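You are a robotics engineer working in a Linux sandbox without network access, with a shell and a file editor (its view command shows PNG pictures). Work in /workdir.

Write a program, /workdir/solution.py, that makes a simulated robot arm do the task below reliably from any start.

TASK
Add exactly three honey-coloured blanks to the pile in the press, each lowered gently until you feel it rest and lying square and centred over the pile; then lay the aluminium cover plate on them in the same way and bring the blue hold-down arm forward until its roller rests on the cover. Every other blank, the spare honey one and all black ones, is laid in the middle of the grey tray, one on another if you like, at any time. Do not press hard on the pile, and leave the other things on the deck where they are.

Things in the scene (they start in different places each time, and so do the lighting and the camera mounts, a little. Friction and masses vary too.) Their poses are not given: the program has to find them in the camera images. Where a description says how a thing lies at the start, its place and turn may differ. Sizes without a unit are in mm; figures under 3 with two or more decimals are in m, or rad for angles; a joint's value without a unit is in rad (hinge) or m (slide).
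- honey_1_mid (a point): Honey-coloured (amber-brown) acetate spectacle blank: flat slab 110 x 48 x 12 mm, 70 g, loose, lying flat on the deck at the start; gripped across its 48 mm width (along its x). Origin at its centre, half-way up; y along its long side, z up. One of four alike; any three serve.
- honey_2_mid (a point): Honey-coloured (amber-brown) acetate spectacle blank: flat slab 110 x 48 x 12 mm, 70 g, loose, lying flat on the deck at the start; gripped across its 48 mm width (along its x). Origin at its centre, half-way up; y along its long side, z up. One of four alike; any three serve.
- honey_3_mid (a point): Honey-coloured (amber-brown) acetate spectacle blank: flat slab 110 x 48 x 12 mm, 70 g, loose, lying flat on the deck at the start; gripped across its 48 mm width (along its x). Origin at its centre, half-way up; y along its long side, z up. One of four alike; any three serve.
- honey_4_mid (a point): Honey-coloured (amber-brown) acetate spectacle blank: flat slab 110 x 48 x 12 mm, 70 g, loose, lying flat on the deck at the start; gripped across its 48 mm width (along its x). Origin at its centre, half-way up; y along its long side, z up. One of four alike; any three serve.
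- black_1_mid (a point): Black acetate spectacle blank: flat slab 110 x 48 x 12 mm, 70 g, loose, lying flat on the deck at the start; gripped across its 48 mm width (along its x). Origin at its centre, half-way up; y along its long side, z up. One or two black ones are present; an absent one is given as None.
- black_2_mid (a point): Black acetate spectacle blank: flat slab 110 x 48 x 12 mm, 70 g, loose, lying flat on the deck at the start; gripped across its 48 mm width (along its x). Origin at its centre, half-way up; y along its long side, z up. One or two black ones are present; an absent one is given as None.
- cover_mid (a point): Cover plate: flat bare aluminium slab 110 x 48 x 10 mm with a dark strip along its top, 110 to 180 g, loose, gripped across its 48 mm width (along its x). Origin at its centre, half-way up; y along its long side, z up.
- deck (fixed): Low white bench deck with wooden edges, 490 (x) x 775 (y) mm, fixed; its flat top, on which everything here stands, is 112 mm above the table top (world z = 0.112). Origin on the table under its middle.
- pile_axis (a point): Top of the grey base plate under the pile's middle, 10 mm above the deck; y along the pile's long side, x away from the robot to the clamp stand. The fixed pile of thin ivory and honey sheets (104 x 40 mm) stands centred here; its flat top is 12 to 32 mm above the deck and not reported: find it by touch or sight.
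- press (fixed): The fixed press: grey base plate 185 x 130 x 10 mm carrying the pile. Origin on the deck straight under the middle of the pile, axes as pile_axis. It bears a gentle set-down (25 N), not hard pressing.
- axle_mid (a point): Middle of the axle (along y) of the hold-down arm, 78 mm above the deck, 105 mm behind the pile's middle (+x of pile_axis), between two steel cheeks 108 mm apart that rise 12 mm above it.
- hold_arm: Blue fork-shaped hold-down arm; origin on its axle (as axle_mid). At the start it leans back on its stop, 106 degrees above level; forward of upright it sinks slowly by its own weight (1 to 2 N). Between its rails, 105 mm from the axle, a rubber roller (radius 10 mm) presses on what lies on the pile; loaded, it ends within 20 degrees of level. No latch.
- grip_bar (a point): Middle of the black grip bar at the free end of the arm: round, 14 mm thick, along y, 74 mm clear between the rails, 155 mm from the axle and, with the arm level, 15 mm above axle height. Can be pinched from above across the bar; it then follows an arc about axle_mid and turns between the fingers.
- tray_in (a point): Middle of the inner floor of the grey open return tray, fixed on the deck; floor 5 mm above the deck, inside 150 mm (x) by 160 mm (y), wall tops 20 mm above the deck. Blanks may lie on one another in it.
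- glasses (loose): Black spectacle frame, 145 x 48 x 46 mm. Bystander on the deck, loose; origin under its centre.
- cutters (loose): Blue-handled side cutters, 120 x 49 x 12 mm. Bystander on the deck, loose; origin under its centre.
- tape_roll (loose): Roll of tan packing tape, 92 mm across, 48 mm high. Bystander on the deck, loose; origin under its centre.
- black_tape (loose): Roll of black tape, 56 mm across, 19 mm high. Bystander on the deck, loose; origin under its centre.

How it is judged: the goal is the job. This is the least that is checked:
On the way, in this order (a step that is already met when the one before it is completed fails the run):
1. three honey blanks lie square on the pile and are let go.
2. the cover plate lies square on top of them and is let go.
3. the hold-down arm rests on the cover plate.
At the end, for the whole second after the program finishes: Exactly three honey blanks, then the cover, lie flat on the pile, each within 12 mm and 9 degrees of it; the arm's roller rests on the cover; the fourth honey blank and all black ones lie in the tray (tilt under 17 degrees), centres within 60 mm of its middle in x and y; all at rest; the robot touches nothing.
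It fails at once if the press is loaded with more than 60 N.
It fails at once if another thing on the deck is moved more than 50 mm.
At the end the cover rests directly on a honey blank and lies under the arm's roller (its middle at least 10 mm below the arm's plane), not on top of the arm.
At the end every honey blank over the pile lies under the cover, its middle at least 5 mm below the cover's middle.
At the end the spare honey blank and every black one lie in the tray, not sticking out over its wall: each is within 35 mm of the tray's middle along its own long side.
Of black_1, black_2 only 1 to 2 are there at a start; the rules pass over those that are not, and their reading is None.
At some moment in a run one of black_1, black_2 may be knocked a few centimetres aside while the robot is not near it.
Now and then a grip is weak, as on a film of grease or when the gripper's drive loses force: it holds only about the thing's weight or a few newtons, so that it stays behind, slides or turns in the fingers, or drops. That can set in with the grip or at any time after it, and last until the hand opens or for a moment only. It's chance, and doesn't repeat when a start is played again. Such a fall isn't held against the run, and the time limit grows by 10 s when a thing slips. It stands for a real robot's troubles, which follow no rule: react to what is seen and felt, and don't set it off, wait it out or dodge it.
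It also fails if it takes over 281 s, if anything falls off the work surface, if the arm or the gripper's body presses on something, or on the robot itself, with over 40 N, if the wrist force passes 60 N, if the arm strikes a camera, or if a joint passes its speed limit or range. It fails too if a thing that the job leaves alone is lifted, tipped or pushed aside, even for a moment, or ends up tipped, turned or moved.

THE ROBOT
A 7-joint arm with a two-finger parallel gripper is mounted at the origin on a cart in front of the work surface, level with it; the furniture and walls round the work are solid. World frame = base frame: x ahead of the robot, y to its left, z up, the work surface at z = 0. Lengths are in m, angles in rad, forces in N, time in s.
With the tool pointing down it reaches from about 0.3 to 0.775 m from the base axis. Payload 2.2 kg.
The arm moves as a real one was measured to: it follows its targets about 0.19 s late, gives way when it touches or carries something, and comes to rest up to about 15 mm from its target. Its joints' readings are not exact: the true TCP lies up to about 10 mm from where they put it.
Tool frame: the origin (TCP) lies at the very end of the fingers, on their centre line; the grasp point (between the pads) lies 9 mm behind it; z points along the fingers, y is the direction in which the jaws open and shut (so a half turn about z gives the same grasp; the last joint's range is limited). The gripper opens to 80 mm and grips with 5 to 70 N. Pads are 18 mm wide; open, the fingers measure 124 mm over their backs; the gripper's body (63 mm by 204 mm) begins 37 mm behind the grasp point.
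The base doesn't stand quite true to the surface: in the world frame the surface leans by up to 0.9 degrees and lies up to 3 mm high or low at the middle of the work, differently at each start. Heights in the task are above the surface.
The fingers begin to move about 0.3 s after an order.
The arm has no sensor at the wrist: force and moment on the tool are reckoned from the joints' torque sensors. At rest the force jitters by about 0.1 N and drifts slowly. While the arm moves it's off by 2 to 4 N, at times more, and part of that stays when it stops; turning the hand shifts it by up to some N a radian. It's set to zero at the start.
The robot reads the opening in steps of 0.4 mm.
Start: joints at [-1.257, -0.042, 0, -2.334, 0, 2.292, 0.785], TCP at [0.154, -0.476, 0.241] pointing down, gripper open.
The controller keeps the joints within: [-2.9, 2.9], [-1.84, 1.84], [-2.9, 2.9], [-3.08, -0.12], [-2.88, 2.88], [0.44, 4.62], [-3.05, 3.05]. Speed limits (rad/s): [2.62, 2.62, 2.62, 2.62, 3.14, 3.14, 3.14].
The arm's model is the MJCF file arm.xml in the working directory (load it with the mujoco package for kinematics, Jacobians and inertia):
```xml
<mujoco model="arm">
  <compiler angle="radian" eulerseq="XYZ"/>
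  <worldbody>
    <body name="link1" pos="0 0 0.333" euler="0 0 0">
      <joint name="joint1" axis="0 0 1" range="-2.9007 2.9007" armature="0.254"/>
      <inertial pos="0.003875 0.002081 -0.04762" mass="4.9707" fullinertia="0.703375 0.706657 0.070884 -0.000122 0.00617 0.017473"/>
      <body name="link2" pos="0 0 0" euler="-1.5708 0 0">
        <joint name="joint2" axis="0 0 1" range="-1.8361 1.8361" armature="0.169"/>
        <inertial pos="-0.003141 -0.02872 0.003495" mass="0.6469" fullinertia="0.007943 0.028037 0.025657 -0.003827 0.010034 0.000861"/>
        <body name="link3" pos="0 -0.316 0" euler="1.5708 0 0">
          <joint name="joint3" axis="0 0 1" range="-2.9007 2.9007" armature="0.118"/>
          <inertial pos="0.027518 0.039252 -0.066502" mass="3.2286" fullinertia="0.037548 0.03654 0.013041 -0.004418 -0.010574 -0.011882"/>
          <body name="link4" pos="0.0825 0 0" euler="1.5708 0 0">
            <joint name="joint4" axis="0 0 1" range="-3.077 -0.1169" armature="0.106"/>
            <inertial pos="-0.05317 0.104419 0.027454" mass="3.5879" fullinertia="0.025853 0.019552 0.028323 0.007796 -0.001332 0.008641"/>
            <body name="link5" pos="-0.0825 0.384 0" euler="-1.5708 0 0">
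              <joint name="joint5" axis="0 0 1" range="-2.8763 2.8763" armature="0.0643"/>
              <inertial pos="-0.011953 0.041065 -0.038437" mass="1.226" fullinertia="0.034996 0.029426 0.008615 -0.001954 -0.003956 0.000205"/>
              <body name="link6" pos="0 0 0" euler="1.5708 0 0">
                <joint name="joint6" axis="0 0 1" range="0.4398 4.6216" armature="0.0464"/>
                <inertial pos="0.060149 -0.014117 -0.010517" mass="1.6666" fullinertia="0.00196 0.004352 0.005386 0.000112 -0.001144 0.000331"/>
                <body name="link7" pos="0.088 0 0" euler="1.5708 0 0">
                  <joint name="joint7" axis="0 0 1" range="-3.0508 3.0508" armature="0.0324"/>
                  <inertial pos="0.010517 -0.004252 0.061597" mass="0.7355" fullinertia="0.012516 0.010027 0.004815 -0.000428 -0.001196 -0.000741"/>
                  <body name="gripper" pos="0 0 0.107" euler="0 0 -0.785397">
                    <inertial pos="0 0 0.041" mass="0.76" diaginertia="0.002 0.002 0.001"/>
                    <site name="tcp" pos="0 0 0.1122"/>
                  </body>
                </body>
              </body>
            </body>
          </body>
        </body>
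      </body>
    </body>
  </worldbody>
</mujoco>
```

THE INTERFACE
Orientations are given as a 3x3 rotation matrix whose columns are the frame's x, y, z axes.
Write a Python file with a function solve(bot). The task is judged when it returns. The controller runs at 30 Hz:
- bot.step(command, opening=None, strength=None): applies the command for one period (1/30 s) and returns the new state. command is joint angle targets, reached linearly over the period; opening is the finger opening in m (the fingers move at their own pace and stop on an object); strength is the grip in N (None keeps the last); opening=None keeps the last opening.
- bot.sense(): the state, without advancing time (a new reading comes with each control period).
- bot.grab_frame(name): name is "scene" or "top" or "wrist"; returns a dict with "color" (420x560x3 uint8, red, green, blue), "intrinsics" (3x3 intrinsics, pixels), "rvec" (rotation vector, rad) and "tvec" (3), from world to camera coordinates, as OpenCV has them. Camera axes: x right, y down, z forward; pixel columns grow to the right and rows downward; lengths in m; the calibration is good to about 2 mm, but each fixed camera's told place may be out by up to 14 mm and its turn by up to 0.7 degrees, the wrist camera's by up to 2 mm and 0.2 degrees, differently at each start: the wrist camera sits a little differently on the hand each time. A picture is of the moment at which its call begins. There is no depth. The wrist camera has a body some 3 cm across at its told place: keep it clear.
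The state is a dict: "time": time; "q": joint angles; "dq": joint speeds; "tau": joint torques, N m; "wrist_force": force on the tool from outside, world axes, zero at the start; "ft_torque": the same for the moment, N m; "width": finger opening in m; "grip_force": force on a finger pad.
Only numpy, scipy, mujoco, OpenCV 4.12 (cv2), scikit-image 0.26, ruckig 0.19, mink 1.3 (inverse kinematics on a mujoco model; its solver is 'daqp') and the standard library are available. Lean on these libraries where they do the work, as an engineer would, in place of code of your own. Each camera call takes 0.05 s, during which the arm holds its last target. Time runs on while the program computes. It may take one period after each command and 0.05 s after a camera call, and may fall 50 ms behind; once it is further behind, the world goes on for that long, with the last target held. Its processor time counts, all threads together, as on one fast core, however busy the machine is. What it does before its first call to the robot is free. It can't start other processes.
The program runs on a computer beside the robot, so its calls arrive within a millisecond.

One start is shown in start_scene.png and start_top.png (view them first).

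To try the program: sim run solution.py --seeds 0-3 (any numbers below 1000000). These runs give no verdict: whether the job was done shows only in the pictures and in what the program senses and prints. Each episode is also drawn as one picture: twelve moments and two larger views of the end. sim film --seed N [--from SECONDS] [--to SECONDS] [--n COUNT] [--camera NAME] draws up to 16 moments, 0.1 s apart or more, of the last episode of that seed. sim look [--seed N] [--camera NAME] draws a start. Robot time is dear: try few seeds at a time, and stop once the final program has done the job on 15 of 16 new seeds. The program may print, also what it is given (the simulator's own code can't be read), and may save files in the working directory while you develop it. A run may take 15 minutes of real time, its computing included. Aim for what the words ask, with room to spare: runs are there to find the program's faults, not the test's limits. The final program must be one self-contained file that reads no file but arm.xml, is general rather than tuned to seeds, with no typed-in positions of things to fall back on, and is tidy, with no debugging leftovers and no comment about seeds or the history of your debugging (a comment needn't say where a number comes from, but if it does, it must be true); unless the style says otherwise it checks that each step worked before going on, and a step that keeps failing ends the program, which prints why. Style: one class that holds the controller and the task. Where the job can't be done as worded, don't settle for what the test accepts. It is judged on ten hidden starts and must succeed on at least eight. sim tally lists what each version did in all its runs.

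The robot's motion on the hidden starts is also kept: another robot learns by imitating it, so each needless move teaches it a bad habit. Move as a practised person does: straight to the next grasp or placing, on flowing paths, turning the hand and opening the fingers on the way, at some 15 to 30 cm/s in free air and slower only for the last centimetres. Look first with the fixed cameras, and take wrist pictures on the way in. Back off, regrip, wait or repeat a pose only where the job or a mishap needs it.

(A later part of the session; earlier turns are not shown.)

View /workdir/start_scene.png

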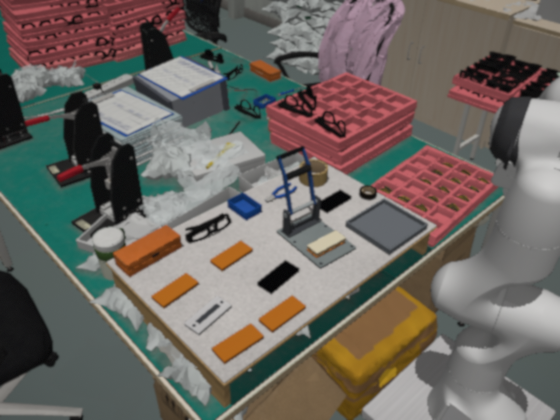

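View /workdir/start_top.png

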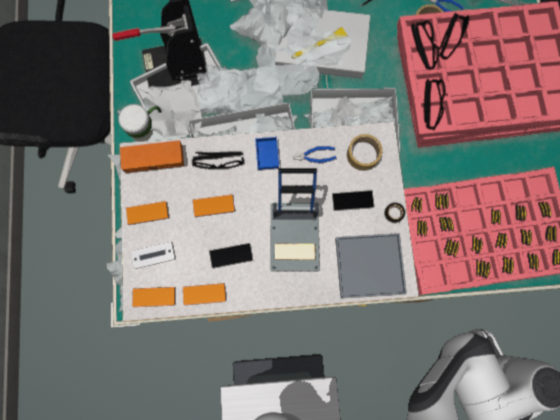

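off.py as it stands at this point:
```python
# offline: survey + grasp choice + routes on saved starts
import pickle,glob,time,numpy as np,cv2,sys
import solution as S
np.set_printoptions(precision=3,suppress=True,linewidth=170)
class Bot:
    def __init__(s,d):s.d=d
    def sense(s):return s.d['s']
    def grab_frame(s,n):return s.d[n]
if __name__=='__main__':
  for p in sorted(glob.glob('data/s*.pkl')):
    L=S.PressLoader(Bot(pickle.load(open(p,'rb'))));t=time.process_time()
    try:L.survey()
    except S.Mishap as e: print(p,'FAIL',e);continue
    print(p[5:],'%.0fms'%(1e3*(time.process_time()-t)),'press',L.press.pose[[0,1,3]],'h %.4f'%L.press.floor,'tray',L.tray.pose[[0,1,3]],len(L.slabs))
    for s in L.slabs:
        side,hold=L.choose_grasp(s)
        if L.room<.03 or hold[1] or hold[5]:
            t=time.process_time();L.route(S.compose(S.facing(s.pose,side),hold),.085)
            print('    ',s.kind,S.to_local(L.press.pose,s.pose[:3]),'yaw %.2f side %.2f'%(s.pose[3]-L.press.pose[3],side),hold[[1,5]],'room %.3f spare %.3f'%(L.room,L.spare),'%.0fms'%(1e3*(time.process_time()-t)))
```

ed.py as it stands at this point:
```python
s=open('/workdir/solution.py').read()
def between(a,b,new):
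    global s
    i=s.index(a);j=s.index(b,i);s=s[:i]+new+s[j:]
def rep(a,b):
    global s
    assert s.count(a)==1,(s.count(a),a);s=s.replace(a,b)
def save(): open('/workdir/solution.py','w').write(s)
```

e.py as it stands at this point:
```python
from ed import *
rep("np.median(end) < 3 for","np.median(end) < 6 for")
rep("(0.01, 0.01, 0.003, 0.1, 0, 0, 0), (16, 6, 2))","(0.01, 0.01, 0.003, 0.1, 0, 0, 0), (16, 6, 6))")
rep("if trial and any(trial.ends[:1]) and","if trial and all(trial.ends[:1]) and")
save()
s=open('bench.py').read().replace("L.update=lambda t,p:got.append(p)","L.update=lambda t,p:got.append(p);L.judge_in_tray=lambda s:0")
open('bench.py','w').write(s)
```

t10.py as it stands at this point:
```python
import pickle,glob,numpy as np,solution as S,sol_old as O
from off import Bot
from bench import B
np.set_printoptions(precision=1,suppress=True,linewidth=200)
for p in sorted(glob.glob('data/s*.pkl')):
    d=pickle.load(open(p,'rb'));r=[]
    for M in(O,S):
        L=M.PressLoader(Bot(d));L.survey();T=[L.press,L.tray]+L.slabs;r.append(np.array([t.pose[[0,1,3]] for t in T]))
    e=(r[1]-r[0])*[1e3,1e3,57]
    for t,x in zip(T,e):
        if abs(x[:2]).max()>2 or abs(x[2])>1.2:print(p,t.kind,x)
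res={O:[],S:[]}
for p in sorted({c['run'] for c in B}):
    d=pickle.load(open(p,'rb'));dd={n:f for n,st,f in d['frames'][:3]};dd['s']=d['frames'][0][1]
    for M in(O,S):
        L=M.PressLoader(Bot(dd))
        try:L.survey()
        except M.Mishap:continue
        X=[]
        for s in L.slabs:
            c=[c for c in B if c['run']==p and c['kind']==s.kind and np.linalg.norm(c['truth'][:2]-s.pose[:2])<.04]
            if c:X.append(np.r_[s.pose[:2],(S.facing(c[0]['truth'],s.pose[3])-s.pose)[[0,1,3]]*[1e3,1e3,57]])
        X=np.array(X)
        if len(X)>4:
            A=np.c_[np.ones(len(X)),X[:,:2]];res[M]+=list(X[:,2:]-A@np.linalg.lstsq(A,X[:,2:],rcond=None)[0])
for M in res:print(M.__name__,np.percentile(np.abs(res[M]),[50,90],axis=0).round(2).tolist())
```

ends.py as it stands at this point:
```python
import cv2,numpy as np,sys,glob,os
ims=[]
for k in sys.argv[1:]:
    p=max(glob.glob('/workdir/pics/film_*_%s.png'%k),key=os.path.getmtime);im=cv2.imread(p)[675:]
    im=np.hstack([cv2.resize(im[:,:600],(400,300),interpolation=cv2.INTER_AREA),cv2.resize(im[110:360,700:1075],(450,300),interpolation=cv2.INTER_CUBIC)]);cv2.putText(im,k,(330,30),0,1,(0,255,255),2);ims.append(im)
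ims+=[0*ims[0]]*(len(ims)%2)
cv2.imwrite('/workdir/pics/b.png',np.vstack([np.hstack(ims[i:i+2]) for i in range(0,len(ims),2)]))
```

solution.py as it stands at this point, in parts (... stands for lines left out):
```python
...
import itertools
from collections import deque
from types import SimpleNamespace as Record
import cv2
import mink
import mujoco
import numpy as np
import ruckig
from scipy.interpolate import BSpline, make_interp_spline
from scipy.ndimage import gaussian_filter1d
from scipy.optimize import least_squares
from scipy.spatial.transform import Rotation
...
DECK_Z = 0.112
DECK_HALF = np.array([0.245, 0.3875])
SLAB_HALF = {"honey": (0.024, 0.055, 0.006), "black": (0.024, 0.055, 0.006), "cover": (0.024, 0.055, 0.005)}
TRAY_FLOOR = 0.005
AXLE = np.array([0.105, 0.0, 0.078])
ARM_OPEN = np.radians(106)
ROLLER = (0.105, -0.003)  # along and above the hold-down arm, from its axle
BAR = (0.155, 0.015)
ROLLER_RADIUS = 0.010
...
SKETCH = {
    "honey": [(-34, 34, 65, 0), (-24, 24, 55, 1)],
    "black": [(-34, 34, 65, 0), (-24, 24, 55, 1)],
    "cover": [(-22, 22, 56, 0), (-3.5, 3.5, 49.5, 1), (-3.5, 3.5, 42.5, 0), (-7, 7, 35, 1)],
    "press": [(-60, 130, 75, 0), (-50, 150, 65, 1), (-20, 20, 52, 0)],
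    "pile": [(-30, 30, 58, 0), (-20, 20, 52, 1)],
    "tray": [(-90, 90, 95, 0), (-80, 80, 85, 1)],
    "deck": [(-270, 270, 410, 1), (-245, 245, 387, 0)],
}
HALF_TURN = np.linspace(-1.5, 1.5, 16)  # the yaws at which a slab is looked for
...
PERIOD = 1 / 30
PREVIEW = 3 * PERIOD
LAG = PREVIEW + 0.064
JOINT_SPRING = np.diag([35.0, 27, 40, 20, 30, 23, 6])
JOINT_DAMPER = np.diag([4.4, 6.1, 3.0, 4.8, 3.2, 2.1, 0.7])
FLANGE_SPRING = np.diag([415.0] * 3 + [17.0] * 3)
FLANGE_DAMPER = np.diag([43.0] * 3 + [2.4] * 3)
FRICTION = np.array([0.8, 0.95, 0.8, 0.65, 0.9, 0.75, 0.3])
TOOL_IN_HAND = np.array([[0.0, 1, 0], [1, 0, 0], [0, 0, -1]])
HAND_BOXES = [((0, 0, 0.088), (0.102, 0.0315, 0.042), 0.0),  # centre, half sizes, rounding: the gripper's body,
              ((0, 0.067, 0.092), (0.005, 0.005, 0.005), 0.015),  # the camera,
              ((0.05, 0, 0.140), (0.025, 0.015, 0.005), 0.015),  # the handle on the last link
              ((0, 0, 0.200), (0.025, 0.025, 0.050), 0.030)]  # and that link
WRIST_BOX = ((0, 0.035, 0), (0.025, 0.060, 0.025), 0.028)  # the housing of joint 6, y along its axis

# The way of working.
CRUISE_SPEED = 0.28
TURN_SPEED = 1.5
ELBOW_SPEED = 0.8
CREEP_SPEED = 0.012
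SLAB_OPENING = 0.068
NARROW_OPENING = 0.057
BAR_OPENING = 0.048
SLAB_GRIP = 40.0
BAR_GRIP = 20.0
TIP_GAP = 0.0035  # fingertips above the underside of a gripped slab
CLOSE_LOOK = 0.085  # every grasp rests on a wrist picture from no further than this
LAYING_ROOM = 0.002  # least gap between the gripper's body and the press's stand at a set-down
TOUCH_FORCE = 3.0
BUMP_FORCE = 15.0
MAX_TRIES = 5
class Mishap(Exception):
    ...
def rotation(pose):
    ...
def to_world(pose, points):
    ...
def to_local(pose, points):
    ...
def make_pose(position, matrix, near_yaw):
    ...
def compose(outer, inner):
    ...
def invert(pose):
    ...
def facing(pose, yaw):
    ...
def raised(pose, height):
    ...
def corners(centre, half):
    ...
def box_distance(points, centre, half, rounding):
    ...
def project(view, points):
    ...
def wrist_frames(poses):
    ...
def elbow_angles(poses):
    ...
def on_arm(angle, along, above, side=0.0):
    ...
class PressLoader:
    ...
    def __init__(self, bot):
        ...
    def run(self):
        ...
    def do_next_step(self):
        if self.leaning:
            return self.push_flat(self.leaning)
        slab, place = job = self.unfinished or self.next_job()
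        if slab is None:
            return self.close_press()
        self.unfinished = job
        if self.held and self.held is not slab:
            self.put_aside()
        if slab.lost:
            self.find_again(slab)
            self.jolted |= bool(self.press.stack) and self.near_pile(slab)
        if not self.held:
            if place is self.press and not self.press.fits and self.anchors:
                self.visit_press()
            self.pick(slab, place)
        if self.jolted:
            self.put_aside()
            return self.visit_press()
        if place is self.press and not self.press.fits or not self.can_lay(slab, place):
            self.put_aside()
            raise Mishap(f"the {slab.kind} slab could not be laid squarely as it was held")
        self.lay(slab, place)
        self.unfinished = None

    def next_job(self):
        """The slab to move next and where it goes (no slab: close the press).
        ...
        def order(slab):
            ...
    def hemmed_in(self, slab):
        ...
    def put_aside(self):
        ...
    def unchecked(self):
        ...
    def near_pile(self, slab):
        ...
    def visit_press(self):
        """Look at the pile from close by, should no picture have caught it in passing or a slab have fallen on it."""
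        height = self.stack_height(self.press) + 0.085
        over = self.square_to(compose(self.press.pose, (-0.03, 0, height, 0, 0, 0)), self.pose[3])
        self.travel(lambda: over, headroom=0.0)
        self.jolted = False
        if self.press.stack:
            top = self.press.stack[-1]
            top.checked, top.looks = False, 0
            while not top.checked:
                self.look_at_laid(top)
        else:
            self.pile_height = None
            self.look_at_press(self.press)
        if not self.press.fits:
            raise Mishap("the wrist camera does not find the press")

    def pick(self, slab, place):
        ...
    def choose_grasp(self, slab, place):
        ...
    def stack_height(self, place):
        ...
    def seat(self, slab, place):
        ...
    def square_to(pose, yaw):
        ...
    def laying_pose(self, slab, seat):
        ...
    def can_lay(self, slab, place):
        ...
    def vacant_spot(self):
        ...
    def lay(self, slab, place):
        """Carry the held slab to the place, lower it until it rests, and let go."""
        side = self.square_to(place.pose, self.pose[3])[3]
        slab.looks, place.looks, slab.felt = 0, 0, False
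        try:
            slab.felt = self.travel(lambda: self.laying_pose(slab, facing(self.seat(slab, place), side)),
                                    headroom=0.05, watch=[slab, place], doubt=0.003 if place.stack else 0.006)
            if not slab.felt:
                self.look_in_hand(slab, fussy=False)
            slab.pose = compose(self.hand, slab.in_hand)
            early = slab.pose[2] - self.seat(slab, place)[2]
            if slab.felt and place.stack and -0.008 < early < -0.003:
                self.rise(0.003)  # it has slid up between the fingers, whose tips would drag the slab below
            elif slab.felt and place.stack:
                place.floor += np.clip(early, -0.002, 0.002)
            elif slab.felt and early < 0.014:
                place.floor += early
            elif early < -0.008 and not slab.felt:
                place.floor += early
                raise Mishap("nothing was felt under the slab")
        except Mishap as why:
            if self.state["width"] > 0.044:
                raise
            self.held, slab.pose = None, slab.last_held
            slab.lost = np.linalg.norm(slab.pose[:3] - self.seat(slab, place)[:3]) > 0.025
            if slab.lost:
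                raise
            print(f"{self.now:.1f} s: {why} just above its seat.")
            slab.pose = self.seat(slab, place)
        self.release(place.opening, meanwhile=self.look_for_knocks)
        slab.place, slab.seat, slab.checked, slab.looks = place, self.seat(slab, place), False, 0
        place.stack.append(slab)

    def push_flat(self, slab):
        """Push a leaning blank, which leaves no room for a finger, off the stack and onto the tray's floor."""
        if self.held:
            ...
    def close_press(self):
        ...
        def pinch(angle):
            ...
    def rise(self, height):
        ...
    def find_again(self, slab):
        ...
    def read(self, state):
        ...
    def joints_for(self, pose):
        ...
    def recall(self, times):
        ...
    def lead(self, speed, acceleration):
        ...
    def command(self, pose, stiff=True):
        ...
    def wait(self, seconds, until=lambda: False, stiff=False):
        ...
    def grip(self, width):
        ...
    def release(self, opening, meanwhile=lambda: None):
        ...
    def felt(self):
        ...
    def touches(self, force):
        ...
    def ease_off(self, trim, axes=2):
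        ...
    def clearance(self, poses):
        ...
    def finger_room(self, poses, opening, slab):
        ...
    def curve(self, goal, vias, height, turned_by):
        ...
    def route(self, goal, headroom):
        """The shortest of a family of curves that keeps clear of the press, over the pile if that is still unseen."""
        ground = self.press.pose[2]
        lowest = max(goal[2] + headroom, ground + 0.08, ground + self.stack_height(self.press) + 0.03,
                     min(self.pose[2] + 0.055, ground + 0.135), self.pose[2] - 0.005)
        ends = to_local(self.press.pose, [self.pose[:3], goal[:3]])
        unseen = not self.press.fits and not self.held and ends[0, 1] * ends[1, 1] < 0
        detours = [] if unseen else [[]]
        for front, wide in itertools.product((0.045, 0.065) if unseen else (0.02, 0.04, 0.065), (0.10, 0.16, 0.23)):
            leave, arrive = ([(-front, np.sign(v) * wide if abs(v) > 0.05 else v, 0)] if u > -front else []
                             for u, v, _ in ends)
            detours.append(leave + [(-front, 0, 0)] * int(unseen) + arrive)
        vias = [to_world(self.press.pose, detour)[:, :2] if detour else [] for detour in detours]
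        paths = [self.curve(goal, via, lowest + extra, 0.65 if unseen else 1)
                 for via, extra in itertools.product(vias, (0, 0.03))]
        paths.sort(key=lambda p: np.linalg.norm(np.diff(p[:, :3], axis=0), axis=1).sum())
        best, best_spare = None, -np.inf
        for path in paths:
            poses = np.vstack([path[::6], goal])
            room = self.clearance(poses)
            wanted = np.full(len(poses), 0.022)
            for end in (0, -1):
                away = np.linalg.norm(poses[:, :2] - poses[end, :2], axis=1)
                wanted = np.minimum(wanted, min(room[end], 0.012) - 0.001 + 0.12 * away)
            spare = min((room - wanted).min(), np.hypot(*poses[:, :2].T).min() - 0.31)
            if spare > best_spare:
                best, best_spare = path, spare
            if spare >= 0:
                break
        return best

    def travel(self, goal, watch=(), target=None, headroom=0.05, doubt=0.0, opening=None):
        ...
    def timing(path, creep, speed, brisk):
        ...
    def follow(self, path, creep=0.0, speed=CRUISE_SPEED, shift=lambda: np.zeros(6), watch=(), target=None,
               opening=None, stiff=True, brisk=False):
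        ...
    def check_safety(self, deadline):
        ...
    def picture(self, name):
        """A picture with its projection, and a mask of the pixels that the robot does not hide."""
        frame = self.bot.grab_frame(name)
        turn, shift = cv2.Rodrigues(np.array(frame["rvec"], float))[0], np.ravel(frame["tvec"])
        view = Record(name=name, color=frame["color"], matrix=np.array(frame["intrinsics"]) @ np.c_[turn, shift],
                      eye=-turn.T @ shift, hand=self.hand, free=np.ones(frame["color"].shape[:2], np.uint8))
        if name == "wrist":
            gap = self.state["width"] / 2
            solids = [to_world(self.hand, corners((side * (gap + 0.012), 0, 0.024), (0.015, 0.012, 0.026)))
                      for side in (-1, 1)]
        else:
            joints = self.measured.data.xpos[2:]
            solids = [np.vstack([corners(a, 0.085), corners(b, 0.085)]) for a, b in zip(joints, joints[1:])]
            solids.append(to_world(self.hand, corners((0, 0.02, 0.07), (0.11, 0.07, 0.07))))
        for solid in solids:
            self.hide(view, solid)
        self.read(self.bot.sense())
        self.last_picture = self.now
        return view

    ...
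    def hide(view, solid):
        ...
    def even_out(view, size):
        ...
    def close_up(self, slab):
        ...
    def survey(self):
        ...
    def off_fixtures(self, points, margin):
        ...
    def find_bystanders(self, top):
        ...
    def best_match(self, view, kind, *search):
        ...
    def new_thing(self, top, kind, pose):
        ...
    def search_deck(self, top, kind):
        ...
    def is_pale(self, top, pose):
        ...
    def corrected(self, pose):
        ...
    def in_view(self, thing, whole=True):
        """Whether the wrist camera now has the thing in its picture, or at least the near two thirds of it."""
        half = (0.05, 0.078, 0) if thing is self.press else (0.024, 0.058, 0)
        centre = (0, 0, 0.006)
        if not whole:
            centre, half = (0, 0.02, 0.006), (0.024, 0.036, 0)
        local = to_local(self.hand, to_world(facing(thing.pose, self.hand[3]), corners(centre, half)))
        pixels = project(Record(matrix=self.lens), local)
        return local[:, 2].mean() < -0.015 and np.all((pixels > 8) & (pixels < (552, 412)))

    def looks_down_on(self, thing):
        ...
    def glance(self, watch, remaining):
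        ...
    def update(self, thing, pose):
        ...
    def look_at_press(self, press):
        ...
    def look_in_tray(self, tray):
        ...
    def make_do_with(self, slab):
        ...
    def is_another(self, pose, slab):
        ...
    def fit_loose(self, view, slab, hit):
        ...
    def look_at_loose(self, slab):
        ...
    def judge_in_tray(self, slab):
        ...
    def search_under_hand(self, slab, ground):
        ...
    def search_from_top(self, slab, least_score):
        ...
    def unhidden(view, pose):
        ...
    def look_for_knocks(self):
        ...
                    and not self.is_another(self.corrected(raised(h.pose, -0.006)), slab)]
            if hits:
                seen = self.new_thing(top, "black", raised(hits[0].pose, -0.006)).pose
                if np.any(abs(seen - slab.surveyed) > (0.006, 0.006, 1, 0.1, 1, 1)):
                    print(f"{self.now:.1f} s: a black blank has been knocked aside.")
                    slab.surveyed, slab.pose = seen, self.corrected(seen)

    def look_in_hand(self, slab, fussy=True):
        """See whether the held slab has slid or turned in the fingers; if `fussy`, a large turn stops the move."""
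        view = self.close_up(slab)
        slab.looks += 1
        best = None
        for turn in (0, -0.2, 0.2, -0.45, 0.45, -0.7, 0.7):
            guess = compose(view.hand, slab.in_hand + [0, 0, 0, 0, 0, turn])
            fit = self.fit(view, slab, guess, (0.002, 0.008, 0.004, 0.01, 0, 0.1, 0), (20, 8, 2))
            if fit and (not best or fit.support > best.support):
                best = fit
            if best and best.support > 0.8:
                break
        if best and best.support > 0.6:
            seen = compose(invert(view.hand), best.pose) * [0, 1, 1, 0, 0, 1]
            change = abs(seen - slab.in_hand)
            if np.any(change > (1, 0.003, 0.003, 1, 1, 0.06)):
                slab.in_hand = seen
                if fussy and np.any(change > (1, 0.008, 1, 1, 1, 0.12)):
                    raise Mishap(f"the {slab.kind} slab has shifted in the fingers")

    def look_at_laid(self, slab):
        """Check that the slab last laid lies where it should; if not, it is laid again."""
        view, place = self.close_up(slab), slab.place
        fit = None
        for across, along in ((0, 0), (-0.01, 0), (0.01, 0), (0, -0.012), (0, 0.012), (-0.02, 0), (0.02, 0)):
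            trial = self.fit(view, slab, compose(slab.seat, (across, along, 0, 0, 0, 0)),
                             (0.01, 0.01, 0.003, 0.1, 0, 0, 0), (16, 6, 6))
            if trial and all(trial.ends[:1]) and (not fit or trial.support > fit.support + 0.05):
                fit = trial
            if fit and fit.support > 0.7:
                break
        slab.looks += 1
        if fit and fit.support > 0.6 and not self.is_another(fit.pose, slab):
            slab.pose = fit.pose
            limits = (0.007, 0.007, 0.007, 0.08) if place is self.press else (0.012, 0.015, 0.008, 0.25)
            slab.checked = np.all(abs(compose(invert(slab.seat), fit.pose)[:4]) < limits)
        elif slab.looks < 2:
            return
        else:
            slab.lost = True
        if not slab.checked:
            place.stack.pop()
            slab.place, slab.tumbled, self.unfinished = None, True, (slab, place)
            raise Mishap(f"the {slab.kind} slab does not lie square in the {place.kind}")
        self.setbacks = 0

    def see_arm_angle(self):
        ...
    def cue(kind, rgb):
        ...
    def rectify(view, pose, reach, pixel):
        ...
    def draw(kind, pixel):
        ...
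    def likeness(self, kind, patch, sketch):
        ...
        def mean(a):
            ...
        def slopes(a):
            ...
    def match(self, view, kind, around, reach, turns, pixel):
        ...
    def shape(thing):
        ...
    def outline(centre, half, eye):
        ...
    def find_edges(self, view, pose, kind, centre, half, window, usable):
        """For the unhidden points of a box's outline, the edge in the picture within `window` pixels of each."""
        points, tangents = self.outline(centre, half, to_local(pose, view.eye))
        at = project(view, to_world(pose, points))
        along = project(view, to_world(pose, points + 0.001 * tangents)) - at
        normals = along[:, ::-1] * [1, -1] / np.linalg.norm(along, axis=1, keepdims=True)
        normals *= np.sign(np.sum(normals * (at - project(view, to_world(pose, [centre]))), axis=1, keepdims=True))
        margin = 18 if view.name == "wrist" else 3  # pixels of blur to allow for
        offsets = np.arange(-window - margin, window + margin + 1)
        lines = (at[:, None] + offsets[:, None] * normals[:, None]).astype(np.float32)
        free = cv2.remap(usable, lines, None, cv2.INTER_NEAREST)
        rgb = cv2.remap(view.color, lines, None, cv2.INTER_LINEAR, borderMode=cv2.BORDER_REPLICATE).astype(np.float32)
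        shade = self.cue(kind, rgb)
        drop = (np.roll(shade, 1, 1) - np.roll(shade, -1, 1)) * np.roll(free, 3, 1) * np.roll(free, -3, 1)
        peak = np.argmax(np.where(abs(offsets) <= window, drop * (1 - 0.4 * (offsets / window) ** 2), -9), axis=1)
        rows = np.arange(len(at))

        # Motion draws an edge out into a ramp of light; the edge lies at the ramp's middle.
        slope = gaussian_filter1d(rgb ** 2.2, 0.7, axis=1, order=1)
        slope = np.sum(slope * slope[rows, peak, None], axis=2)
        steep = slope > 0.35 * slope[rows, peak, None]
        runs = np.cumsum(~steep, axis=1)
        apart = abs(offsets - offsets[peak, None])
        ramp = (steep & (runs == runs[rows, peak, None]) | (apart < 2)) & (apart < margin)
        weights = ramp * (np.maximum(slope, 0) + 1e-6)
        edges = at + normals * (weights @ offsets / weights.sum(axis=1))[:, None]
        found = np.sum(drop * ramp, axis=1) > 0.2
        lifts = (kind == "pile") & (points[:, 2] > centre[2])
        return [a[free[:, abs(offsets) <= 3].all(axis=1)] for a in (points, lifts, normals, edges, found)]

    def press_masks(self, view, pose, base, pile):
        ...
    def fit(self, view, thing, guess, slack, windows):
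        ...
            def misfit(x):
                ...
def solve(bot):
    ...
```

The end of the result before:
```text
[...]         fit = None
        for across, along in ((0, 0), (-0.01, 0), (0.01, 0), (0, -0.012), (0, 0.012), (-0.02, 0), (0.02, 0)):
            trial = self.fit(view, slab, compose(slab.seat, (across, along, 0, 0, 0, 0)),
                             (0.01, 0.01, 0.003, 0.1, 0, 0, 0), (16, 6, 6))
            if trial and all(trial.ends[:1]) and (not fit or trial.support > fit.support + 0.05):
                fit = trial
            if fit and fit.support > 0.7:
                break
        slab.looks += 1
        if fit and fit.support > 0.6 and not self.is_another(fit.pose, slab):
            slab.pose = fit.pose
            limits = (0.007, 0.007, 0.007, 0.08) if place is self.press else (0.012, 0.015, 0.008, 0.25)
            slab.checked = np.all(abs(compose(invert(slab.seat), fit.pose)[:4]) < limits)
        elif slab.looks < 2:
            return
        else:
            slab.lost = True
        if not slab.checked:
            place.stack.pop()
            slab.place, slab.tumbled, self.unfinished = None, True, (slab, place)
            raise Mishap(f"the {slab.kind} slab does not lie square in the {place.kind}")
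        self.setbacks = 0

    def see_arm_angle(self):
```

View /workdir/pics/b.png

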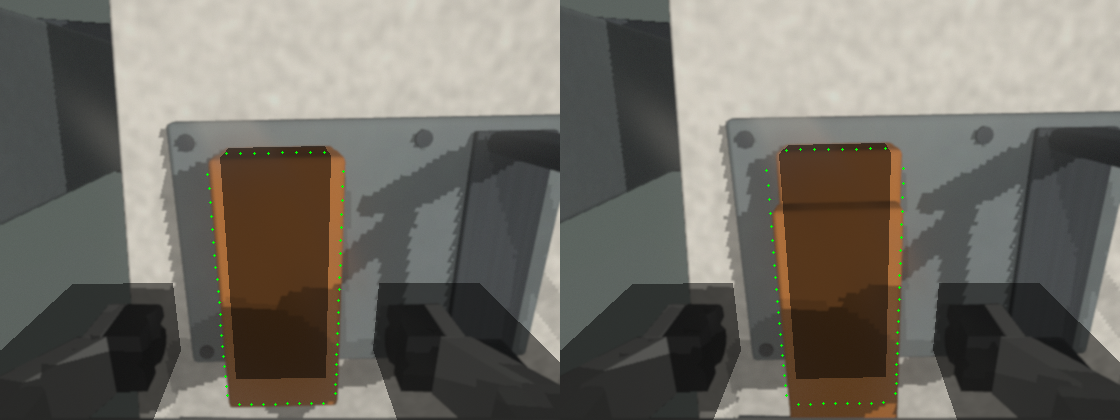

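```bash
cd /workdir && python - <<'EOF'
import pickle,numpy as np,cv2,solution as S
from types import SimpleNamespace as R
np.set_printoptions(precision=1,suppress=True,linewidth=220)
class Bot:
    def sense(s):return s.st
    def grab_frame(s,n):return s.f
d=pickle.load(open('data/r30911587.pkl','rb'));F=d['frames'];ims=[]
for t in(52.4,65.1):
    x=[x for x in d['fits'] if x[1]=='wrist' and abs(F[x[0]][1]['time']-t)<.08][0]
    b=Bot();_,b.st,b.f=F[x[0]];L=S.PressLoader(b);s=R(kind='honey',pose=x[3],floor=.02);L.tray=R(stack=[]);L.press=R(stack=[R(kind='honey',pose=S.raised(x[3],-z)) for z in(.012,.024)])
    v=L.close_up(s)
    for w in((16,),(16,6),(16,6,6)):
        r=L.fit(v,s,x[3],(0.01, 0.01, 0.003, 0.1, 0, 0, 0), w);print(t,w,(r.pose-x[3])*1e3,r.support,r.ends)
    pts,_,_,e,f=L.find_edges(v,r.pose,*L.shape(s)[0],6,v.free);print(len(pts),pts[abs(pts[:,1])>.05]*1e3)
EOF
sed -n '/def outline/,/def find_edges/p' solution.py
```

```text
52.4 (16,) [ 1.  -1.8 -0.2 -0.5  0.   0. ] 0.9791666666666666 [np.True_]
52.4 (16, 6) [ 1.  -1.7 -0.2 -0.2  0.   0. ] 0.9166666666666666 [np.True_]
52.4 (16, 6, 6) [ 1.  -1.8 -0.3  0.1  0.   0. ] 0.8958333333333334 [np.True_]
48 [[-18.5 -54.8   5.8]
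 [-13.2 -54.8   5.8]
 [ -7.9 -54.8   5.8]
 [ -2.6 -54.8   5.8]
 [  2.6 -54.8   5.8]
 [  7.9 -54.8   5.8]
 [ 13.2 -54.8   5.8]
 [ 18.5 -54.8   5.8]]
65.1 (16,) [ 1.2 -3.7 -0.   4.4  0.   0. ] 0.5 [np.False_]
65.1 (16, 6) [ 1.7 -8.9 -0.8 -1.2  0.   0. ] 0.8541666666666666 [np.True_]
65.1 (16, 6, 6) [ 1.  -0.  -0.5  0.5  0.   0. ] 0.85 []
48 [[-18.5 -54.8   5.8]
 [-13.2 -54.8   5.8]
 [ -7.9 -54.8   5.8]
 [ -2.6 -54.8   5.8]
 [  2.6 -54.8   5.8]
 [  7.9 -54.8   5.8]
 [ 13.2 -54.8   5.8]
 [ 18.5 -54.8   5.8]]
    def outline(centre, half, eye):
        """Points along the silhouette of a box (if square, a dot) seen from `eye`, and the edge's direction there."""
        centre, half = np.array(centre), np.array(half)
        if half[0] == half[1]:
            around = np.linspace(0, 2 * np.pi, 10, endpoint=False)
            ring = np.c_[np.cos(around), np.sin(around), 0 * around]
            return centre + ring * half, np.cross(ring, (0, 0, 1))
        points, tangents = [], []
        for along, sign_a, sign_b in itertools.product((0, 1), (-1, 1), (-1, 1)):
            a, b = (along + 1) % 3, (along + 2) % 3
            count = int(half[along] / 0.0025) - 1
            if (sign_a * (eye - centre)[a] > half[a]) != (sign_b * (eye - centre)[b] > half[b]):
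                edge = np.zeros((max(count, 4), 3))
                edge[:, along], edge[:, a], edge[:, b] = np.linspace(-1, 1, len(edge) + 2)[1:-1], sign_a, sign_b
                points.append(centre + edge * half)
                tangents.append(np.tile(np.eye(3)[along], (len(edge), 1)))
        return np.vstack(points), np.vstack(tangents)

    def find_edges(self, view, pose, kind, centre, half, window, usable):
```

```bash
cd /workdir && python - <<'EOF'
import pickle,glob,numpy as np,cv2,solution as S
from off import Bot
o=[]
for p in sorted(glob.glob('data/r[23]*.pkl'))[::2]:
    d=pickle.load(open(p,'rb'))
    for n,st,f in d['frames'][3:]:
        if n=='wrist' and st['width']<.0485:
            col=f['color'][395:,280].astype(int);sat=col[:,0]-col[:,2]
            if sat[0]>40:
                L=S.PressLoader(Bot(dict(s=st,wrist=f)));v=L.picture('wrist')
                o.append((395+int(np.argmax(sat<20)) if (sat<20).any() else 420,round(S.project(v,S.to_world(L.hand,[(0,.0315,.046)]))[0,1])));break
print(sorted(set(o)))
EOF
```

```text
[(410, 333), (414, 333), (416, 333), (418, 333), (420, 333)]
```

```bash
cd /workdir && cat > e.py <<'EOF'
from ed import *
rep("""            gap = self.state["width"] / 2
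""","""            view.free[BODY_ROW:] = 0
            gap = self.state["width"] / 2
""")
rep("(pixels < (552, 412))","(pixels < (552, BODY_ROW))")
rep("""
# The way of working.""","""BODY_ROW = 406  # from about this row down, the wrist camera's picture shows the gripper's body

# The way of working.""")
rep("min(self.pose[2] + 0.055, ground + 0.135)","min(self.pose[2] + 0.06, ground + 0.135)")
rep("""        for turn in (0, -0.2, 0.2, -0.45, 0.45, -0.7, 0.7):
            guess = compose(view.hand, slab.in_hand + [0, 0, 0, 0, 0, turn])
""","""        turns = [(0, turn) for turn in (0, -0.2, 0.2, -0.45, 0.45, -0.7, 0.7)]
        for slide, turn in turns + [(slide, 0) for slide in (-0.014, 0.014, -0.028, 0.028)]:
            guess = compose(view.hand, slab.in_hand + [0, slide, 0, 0, 0, turn])
""")
rep("            if fit and (not best or fit.support > best.support):\n","            if fit and (any(fit.ends) or not slide) and (not best or fit.support > best.support):\n")
save()
EOF
python e.py; python b10.py; python bench.py solution; cat > b12.py <<'EOF'
import pickle,glob,numpy as np,solution as S
from types import SimpleNamespace as R
np.set_printoptions(precision=1,suppress=True,linewidth=220)
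class Bot:
    def sense(s):return s.st
    def grab_frame(s,n):return s.f
N=0;E=[]
for p in sorted(glob.glob('data/r[23]*.pkl')):
    d=pickle.load(open(p,'rb'));F=d['frames'];seen=set()
    for x in d['fits']:
        if x[1]=='wrist' and x[2] in S.SLAB_HALF and .046<F[x[0]][1]['width']<.0485 and x[0] not in seen:
            seen.add(x[0]);b=Bot();_,b.st,b.f=F[x[0]];L=S.PressLoader(b);L.press=L.tray=R(stack=[])
            ih=S.compose(S.invert(L.hand),x[3]);r=[]
            for dy in(0,.012,-.02):
                s=L.held=R(kind=x[2],in_hand=ih+[0,dy,0,0,0,0],floor=.02,looks=0);L.look_in_hand(s,False);r.append((s.in_hand-ih)[[1,2,5]]*[1e3,1e3,57])
            N+=1;E.append([abs(a[0]-r[0][0])>4 for a in r])
            if np.any(abs(r[0])>(4,5,4)):print(p[5:],'%.1f'%b.st['time'],x[2],*r)
print(N,np.mean(E,0).round(2).tolist())
EOF
python b12.py
```

```text
r24885807.pkl 24.8 honey 1 again [0. 0. 0.] [('0.82', [0, 1]), None, ('0.82', [0, 1]), ('0.82', [0]), ('0.62', [0, 0])]
r25892709.pkl 63.8 black 2 ALARM [10.2  3.1 12. ] [('0.18', [0, 1]), ('0.21', [1, 1]), ('0.75', [0, 1]), ('0.27', [1, 0]), ('0.39', [1, 1])]
r25901470.pkl 17.5 honey 2 ALARM [  1.6 -12.   -0.6] [('0.81', [0]), None, None, ('0.92', [])]
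r26170435.pkl 41.1 honey 2 ok [ 1.6  0.2 -0.6] [('0.85', [0]), None, ('0.95', [])]
r26378945.pkl 20.3 honey 1 ok [-6.4  3.   0. ] [None, ('0.68', [1]), ('0.68', [1]), None, None]
r26378945.pkl 60.5 honey 2 ALARM [-13.5   1.8   0.1] [('0.56', []), ('0.78', [1])]
r26922118.pkl 19.3 honey 2 ok [ 0.8 -2.6 -1.4] [('0.85', [0, 1]), None, ('0.92', [1])]
r26922118.pkl 27.7 honey 1 again [ 0. -0.  0.] [('0.77', [0, 1]), None, ('0.73', [0, 1]), ('0.65', [0]), ('0.62', [0, 0])]
r26922118.pkl 34.5 honey 2 ALARM [  1.2 -12.   -1.2] [('0.69', [0]), None, None, ('0.89', [])]
r26966405.pkl 10.0 black 1 ALARM [ 1.1 -1.5  9.6] [('1.00', [1])]
r27892814.pkl 24.5 honey 1 ok [ 1.1 -1.6  0.7] [('0.89', [0, 1]), None, ('0.89', [1, 1])]
r27892814.pkl 30.5 honey 2 ALARM [  1.5 -12.   -0. ] [('0.79', [0]), None, None, ('0.92', [])]
r28021613.pkl 17.2 honey 1 ALARM [ -0.7  -0.9 -10.7] [('1.00', [1])]
r28100485.pkl 30.4 honey 2 ALARM [ -0.1   0.6 -11. ] [('0.87', [1])]
r28100485.pkl 50.5 honey 2 ALARM [  1.4 -12.   -0.4] [('0.77', [0]), None, None, ('0.95', [])]
r28100485.pkl 58.6 honey 3 ALARM [  1.5 -12.   -0.5] [('0.91', [0]), None, None, ('0.97', [])]
r28281203.pkl 26.8 honey 2 ALARM [  1.   -0.2 -12. ] [('1.00', [1])]
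r28310450.pkl 16.9 honey 1 ALARM [ -0.6  -0.7 -10.9] [('1.00', [1])]
r28310450.pkl 31.4 honey 1 again [0. 0. 0.] [('0.87', [0, 1]), None, None, ('0.77', [0]), ('0.62', [0, 0])]
r28310450.pkl 39.1 honey 2 ALARM [  1.4 -12.    0.3] [('0.93', [0]), None, None, ('0.94', [])]
r28630988.pkl 26.4 honey 2 ALARM [  1.2   1.2 -10.3] [('0.87', [1])]
r28744696.pkl 30.9 honey 1 again [0. 0. 0.] [('0.91', [0, 1]), None, None, ('0.76', [0]), ('0.62', [0, 0])]
r28957909.pkl 35.9 honey 1 again [0. 0. 0.] [('0.77', [0, 1]), None, ('0.73', [0, 1]), ('0.73', [0]), ('0.62', [0, 0])]
r28996925.pkl 29.9 honey 1 ALARM [ 7.6 -0.2  3.9] [('0.96', [1, 1])]
r28996925.pkl 36.0 honey 1 again [0. 0. 0.] [('0.79', [0, 1]), None, ('0.80', [0, 1]), ('0.77', [0]), ('0.64', [0, 0])]
r28996925.pkl 63.7 honey 3 ALARM [  1.5 -12.   -0.6] [('0.77', [0]), None, None, ('0.92', [])]
r29173934.pkl 58.8 honey 3 ALARM [  1.  -12.   -0.5] [('0.73', [0]), None, None, ('0.84', [])]
r29185853.pkl 33.1 honey 1 ok [ 2.8  0.8 -0. ] [('0.92', [0, 1]), None, ('0.98', [1])]
r29185853.pkl 61.8 honey 3 ALARM [-4.2  1.   8.9] [('0.92', [])]
r29870777.pkl 12.8 black 1 again [0. 0. 0.] [('0.59', [1]), None, ('0.57', [1]), ('0.40', [0]), ('0.56', [1])]
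r29870777.pkl 21.8 black 1 ALARM [  0.7   0.5 -12.5] [('1.00', [1])]
r29870777.pkl 41.7 honey 2 again [0. 0. 0.] [('0.86', [0, 1]), None, None, ('0.83', [0]), ('0.64', [0, 0])]
r30110678.pkl 30.7 honey 2 ALARM [  1.1 -12.   -0. ] [('0.87', [0]), None, None, ('0.92', [])]
r30133330.pkl 26.9 honey 3 again [0. 0. 0.] [('0.86', [0, 1]), None, None, ('0.83', [0]), ('0.64', [0, 0])]
r30540802.pkl 32.8 honey 2 ALARM [  1.5 -12.   -0.7] [('0.83', [0]), None, None, ('0.97', [])]
r30911587.pkl 59.3 honey 1 again [0. 0. 0.] [('0.56', [0]), None, None, ('0.65', [0]), ('0.50', [0])]
r30911587.pkl 65.1 honey 3 ALARM [  0.9 -11.9  -0.7] [('0.67', [0]), None, None, ('0.92', [])]
229
ms each 22
far 0 132 miss 1 mean [ 0.1 -0.7  0.5  0.2] sd [0.9 1.  2.3 0.3] max [ 3.4  3.  10.3  1.2]
far 1 53 miss 0 mean [-0.3 -0.9  0.3  0.1] sd [0.8 0.9 1.1 0.2] max [2.3 2.6 5.6 0.6]
far 2 37 miss 0 mean [-0.  -0.7  0.4 -0. ] sd [0.5 0.9 1.1 0.2] max [1.1 2.2 3.5 0.4]
near 0 85 miss 0 mean [-0.4 -0.8  0.7  0.1] sd [0.7 0.7 1.9 0.2] max [ 2.9  2.7 13.4  1.1]
near 1 46 miss 0 mean [-0.3 -0.7  0.3  0.1] sd [0.6 0.6 1.5 0.2] max [1.6 2.2 6.4 0.4]
near 2 31 miss 0 mean [ 0.2 -0.6  0.4 -0.1] sd [0.4 0.4 1.  0.1] max [1.1 1.3 2.4 0.4]
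err vs vel (ms) [np.float64(-0.2), np.float64(2.2), np.float64(1.0)]
r24687769.pkl 51.0 cover [10.2  2.1  5.2] [-12.3   0.8  -3.1] [-12.    2.5  -1.3]
r24687769.pkl 53.8 cover [12.6  3.2 -0.8] [-13.5   3.3   0.8] [-13.6   3.2   0.9]
r24904168.pkl 6.2 honey [-2.5 -0.1 -4.9] [12.  0.  0.] [-20.   0.   0.]
r26959458.pkl 53.5 cover [-2.1  5.3 -1.2] [0.5 5.1 0.8] [0.5 5.1 1. ]
r26966405.pkl 7.7 black [-1.3  7.1 -1.9] [-0.9  7.6  2.6] [-1.   6.8 -0. ]
r26966405.pkl 19.5 honey [-2.9  8.9 -0.6] [16.9  7.  53.1] [-20.   0.   0.]
r26966405.pkl 40.5 honey [-0.1  5.  -0.2] [-1.1  5.   0.3] [-1.   5.1  0.4]
r26966405.pkl 47.8 honey [-1.1  5.5 -1.5] [-0.5  5.1  0.9] [-0.8  1.9 -1.8]
r26966405.pkl 54.2 cover [-1.   5.4  0.2] [-0.2  5.6 -0.3] [-0.2  5.3 -0.6]
r28957909.pkl 26.9 honey [-1.4 -6.8  0. ] [-0.4 -7.1  0.7] [ 0.2 -2.1  2.7]
r28996925.pkl 45.0 honey [-0.5 -3.1  5.3] [-1.1 -2.  -4.3] [-1.1 -2.7 -5.2]
r30133330.pkl 24.5 honey [-1.  -5.8 -1.5] [-0.5 -5.6  1.7] [-0.3 -5.7  1.7]
r30911587.pkl 62.7 honey [19.5  0.5 -0.8] [-17.7  -1.9  -2.1] [-17.6   0.    0.3]
264 [0.0, 0.16, 0.28]
```

```bash
cd /workdir && cat > e.py <<'EOF'
from ed import *
rep("""        return [a[free[:, abs(offsets) <= 3].all(axis=1)] for a in (points, lifts, normals, edges, found)]
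""","""        in_sight = free[:, (offsets >= -3) & (offsets <= min(window + 2, 9))].all(axis=1)
        return [a[in_sight] for a in (points, lifts, normals, edges, found)]
""")
between("""        best = None
        turns = [""","""            seen = compose(invert(view.hand), best.pose)""","""        slips = [(0, turn) for turn in (0, -0.2, 0.2, -0.45, 0.45, -0.7, 0.7)]
        slips += [(slide, 0) for slide in (-0.012, 0.012, -0.024, 0.024)]
        guesses = (compose(view.hand, slab.in_hand + [0, slide, 0, 0, 0, turn]) for slide, turn in slips)
        if best := self.best_fit(view, slab, guesses, (0.002, 0.008, 0.004, 0.01, 0, 0.1, 0), (20, 8, 2)):
""")
between("""        fit = None
        for across, along in ((0, 0), (-0.01""","""            slab.pose = fit.pose
            limits""","""        shifts = (0, 0), (-0.01, 0), (0.01, 0), (0, -0.012), (0, 0.012), (-0.02, 0), (0.02, 0)
        guesses = (compose(slab.seat, (*shift, 0, 0, 0, 0)) for shift in shifts)
        fit = self.best_fit(view, slab, guesses, (0.01, 0.01, 0.003, 0.1, 0, 0, 0), (16, 6, 6))
        slab.looks += 1
        if fit and not self.is_another(fit.pose, slab):
""")
rep('''    def look_in_hand(self''','''    def best_fit(self, view, slab, guesses, slack, windows):
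        """The best fit from the expected pose or, if they match an end of the slab, from the other guesses."""
        best = None
        for number, guess in enumerate(guesses):
            fit = self.fit(view, slab, guess, slack, windows)
            if fit and (fit.ends[0] if fit.ends else number == 0):
                if fit.support > (best.support + 0.05 if best else 0.6):
                    best = fit
            if best and best.support > 0.75:
                break
        return best

    def look_in_hand(self''')
rep("""        place.stack.append(slab)

    def push_flat""","""        place.stack.append(slab)
        if place is self.press and not slab.felt:
            self.visit_press()

    def push_flat""")
rep("should no picture have caught it in passing or a slab have fallen on it.","should no picture have caught it in passing or a slab have dropped on it.")
save()
EOF
python e.py; awk 'length>120{print FNR": "$0}' solution.py; python b10.py; python b12.py; python bench.py solution; python t10.py | tail -2
```

```text
r25892709.pkl 63.8 black 2 ALARM [ 9.7 -1.2  7.3] [('0.18', [0, 1]), ('0.21', [1, 1]), ('0.75', [0, 1]), ('0.27', [1, 0]), ('0.39', [1, 1])]
r26378945.pkl 20.3 honey 1 ok [-6.4  3.   0. ] [None, ('0.68', [1]), ('0.68', [1]), None, None]
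r26378945.pkl 28.5 honey 2 ok [ 1.2  0.3 -1.6] [('0.73', [1, 1]), None, None, ('0.78', [0]), ('0.57', [0, 0])]
r26378945.pkl 60.5 honey 2 ALARM [-13.5   1.8   0.1] [('0.55', []), ('0.78', [1])]
r26966405.pkl 10.0 black 1 ALARM [ 1.1 -1.5  9.6] [('1.00', [1])]
r28021613.pkl 17.2 honey 1 ALARM [ -0.7  -0.9 -10.7] [('1.00', [1])]
r28100485.pkl 30.4 honey 2 ALARM [ -0.1   0.6 -11. ] [('0.87', [1])]
r28281203.pkl 26.8 honey 2 ALARM [  1.   -0.2 -12. ] [('1.00', [1])]
r28310450.pkl 16.9 honey 1 ALARM [ -0.6  -0.7 -10.9] [('1.00', [1])]
r28630988.pkl 26.4 honey 2 ALARM [  1.2   1.2 -10.3] [('0.87', [1])]
r28996925.pkl 29.9 honey 1 ALARM [ 7.6 -0.2  3.9] [('0.96', [1, 1])]
r29185853.pkl 61.8 honey 3 ALARM [-4.2  1.   8.9] [('0.92', [])]
r29870777.pkl 12.8 black 1 again [0. 0. 0.] [('0.59', [1]), None, ('0.57', [1]), ('0.40', [0]), ('0.56', [1])]
r29870777.pkl 21.8 black 1 ALARM [  0.7   0.5 -12.5] [('1.00', [1])]
r30911587.pkl 59.3 honey 1 again [0. 0. 0.] [('0.56', [0]), None, None, ('0.65', [0]), ('0.60', [])]
229
r24687769.pkl 51.0 cover [11.3  2.2  2.5] [-12.3   0.8  -3.1] [-12.    2.5  -1.3]
r24687769.pkl 53.8 cover [12.5  3.2 -0.8] [-13.5   3.2   0.9] [-13.6   3.2   0.9]
r24904168.pkl 6.2 honey [-2.5 -0.1 -4.9] [12.  0.  0.] [-20.   0.   0.]
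r26959458.pkl 53.5 cover [-2.1  5.3 -1.2] [ 2.3  2.4 -7.3] [0.4 5.2 1.2]
r26966405.pkl 7.7 black [-1.3  7.1 -1.9] [-1.   6.8 -0.1] [-0.9  7.9  1.6]
r26966405.pkl 19.5 honey [-2.9  8.9 -0.6] [16.9  7.  53.1] [-20.   0.   0.]
r26966405.pkl 40.5 honey [-0.1  5.  -0.2] [-1.1  5.   0.2] [-1.   5.1  0.4]
r26966405.pkl 47.8 honey [-1.1  5.5 -1.5] [-0.5  4.5  0.1] [-0.5  4.7  0.3]
r26966405.pkl 54.2 cover [-1.   5.4  0.2] [-0.2  5.6 -0.3] [-0.2  5.7 -0.3]
r28957909.pkl 26.9 honey [-1.4 -6.7 -0.1] [-0.7 -7.   1.1] [-0.2 -5.4  2.8]
r28996925.pkl 45.0 honey [-0.5 -3.2  5.5] [-1.1 -2.5 -4.9] [-1.1 -1.8 -4. ]
r30133330.pkl 24.5 honey [-0.9 -5.9 -1.3] [-0.5 -5.9  1.3] [-0.3 -4.6  3.4]
r30911587.pkl 62.7 honey [19.6 -0.  -0.3] [-17.6   0.5   0.9] [-17.6   0.    0.3]
264 [0.0, 0.17, 0.15]
ms each 22
far 0 132 miss 1 mean [ 0.1 -0.7  0.5  0.2] sd [0.9 1.  2.3 0.3] max [ 3.4  3.2 10.3  1.2]
far 1 53 miss 0 mean [-0.3 -0.9  0.3  0.1] sd [0.8 0.9 1.1 0.2] max [2.3 2.5 5.6 0.6]
far 2 37 miss 0 mean [-0.  -0.7  0.4 -0. ] sd [0.5 0.9 1.1 0.2] max [1.1 2.2 3.5 0.4]
near 0 85 miss 0 mean [-0.4 -0.8  0.7  0.1] sd [0.7 0.7 1.9 0.2] max [ 2.9  2.7 13.4  1.1]
near 1 46 miss 0 mean [-0.3 -0.7  0.3  0.1] sd [0.6 0.6 1.4 0.2] max [1.6 2.2 6.4 0.4]
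near 2 31 miss 0 mean [ 0.2 -0.6  0.4 -0.1] sd [0.4 0.4 1.  0.1] max [1.1 1.3 2.4 0.4]
err vs vel (ms) [np.float64(-0.2), np.float64(2.2), np.float64(1.0)]
sol_old [[0.34, 0.28, 0.08], [0.87, 0.72, 0.2]]
solution [[0.37, 0.27, 0.1], [0.92, 0.72, 0.29]]
```

```bash
cd /workdir && cat > e.py <<'EOF'
from ed import *
rep("""        if place is self.press and not slab.felt:
            self.visit_press()

    def push_flat""","""
    def push_flat""")
rep("""        self.lay(slab, place)
        self.unfinished = None
""","""        self.lay(slab, place)
        self.unfinished = None
        if place is self.press and not slab.felt:
            self.visit_press()
""")
save()
EOF
python e.py; python mkfault.py "[{4:.07}]"; sim run fault.py --seeds 301 | grep -v drawn; sim run dev.py --seeds 40,41 | grep -v drawn; python ends.py 301 40 41
```

View /workdir/pics/b.png

```text
seed 301: ran (63.68 s, 0.68 s of it while the program computed)
  peaks (forces smoothed over 0.04 s; joint_speed as a share of its limit): {'wrist_N': 7.09, 'joint_speed': 0.38}
  printed:
    {4: 0.07}
    31.6 s: the honey slab slipped out of the fingers.
    Done after 62 s.
    r31699995 t+0.9 t-0.7 p+2.3 p+0.5 p-1.0 p+1.5 touch -2.2/-2.5 w13.3 arm -4.0 want -2.5 | err [5.3 4.  5.4]
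    weak [(30.9, 2.8)]
    laid: [0.9 0.2 0.3] [ 1.1 -2.4  0. ] [ 1.1 -2.4 -0.1] [ 0.6 -0.7  0.4] [-0.3  2.  -0.1] [ 3.2 -8.3 -0.2]
1 run
seed 40: ran (55.5 s, 0.42 s of it while the program computed)
  peaks (forces smoothed over 0.04 s; joint_speed as a share of its limit): {'wrist_N': 5.6, 'joint_speed': 0.34}
  printed:
    Done after 54 s.
    r31800506 t-0.7 t+1.6 p+2.8 p-0.3 p-0.8 p-0.1 touch 4.1/2.1 w13.3 arm 1.0 want 2.1 | err [5.2 4.4 6. ]
    weak []
    laid: [-0.2 -1.   0.3] [ 0.  -1.8  0.2] [-0.5 -0.   0.3] [-0.4 -0.   0.2] [-0.4 -0.4  0.1] [-1.7 -0.1 -0.2]
seed 41: ran (63.88 s, 0.25 s of it while the program computed)
  peaks (forces smoothed over 0.04 s; joint_speed as a share of its limit): {'wrist_N': 6.67, 'joint_speed': 0.33}
  printed:
    Done after 62 s.
    r31794553 t-1.7 t-0.3 t+0.8 p+1.7 p-0.3 p+0.7 p+1.2 touch -0.1/0.4 w13.3 arm -2.5 want 0.4 | err [5.3 4.5 5.7]
    weak []
    laid: [1.5 0.2 0.1] [1.1 0.  0.6] [ 1.1 -0.   0.1] [ 1.  -0.2  0.4] [ 0.3  0.4 -0. ] [ 0.9 -1.5  0. ] [ 0.7 -3.5  0. ]
2 run
```

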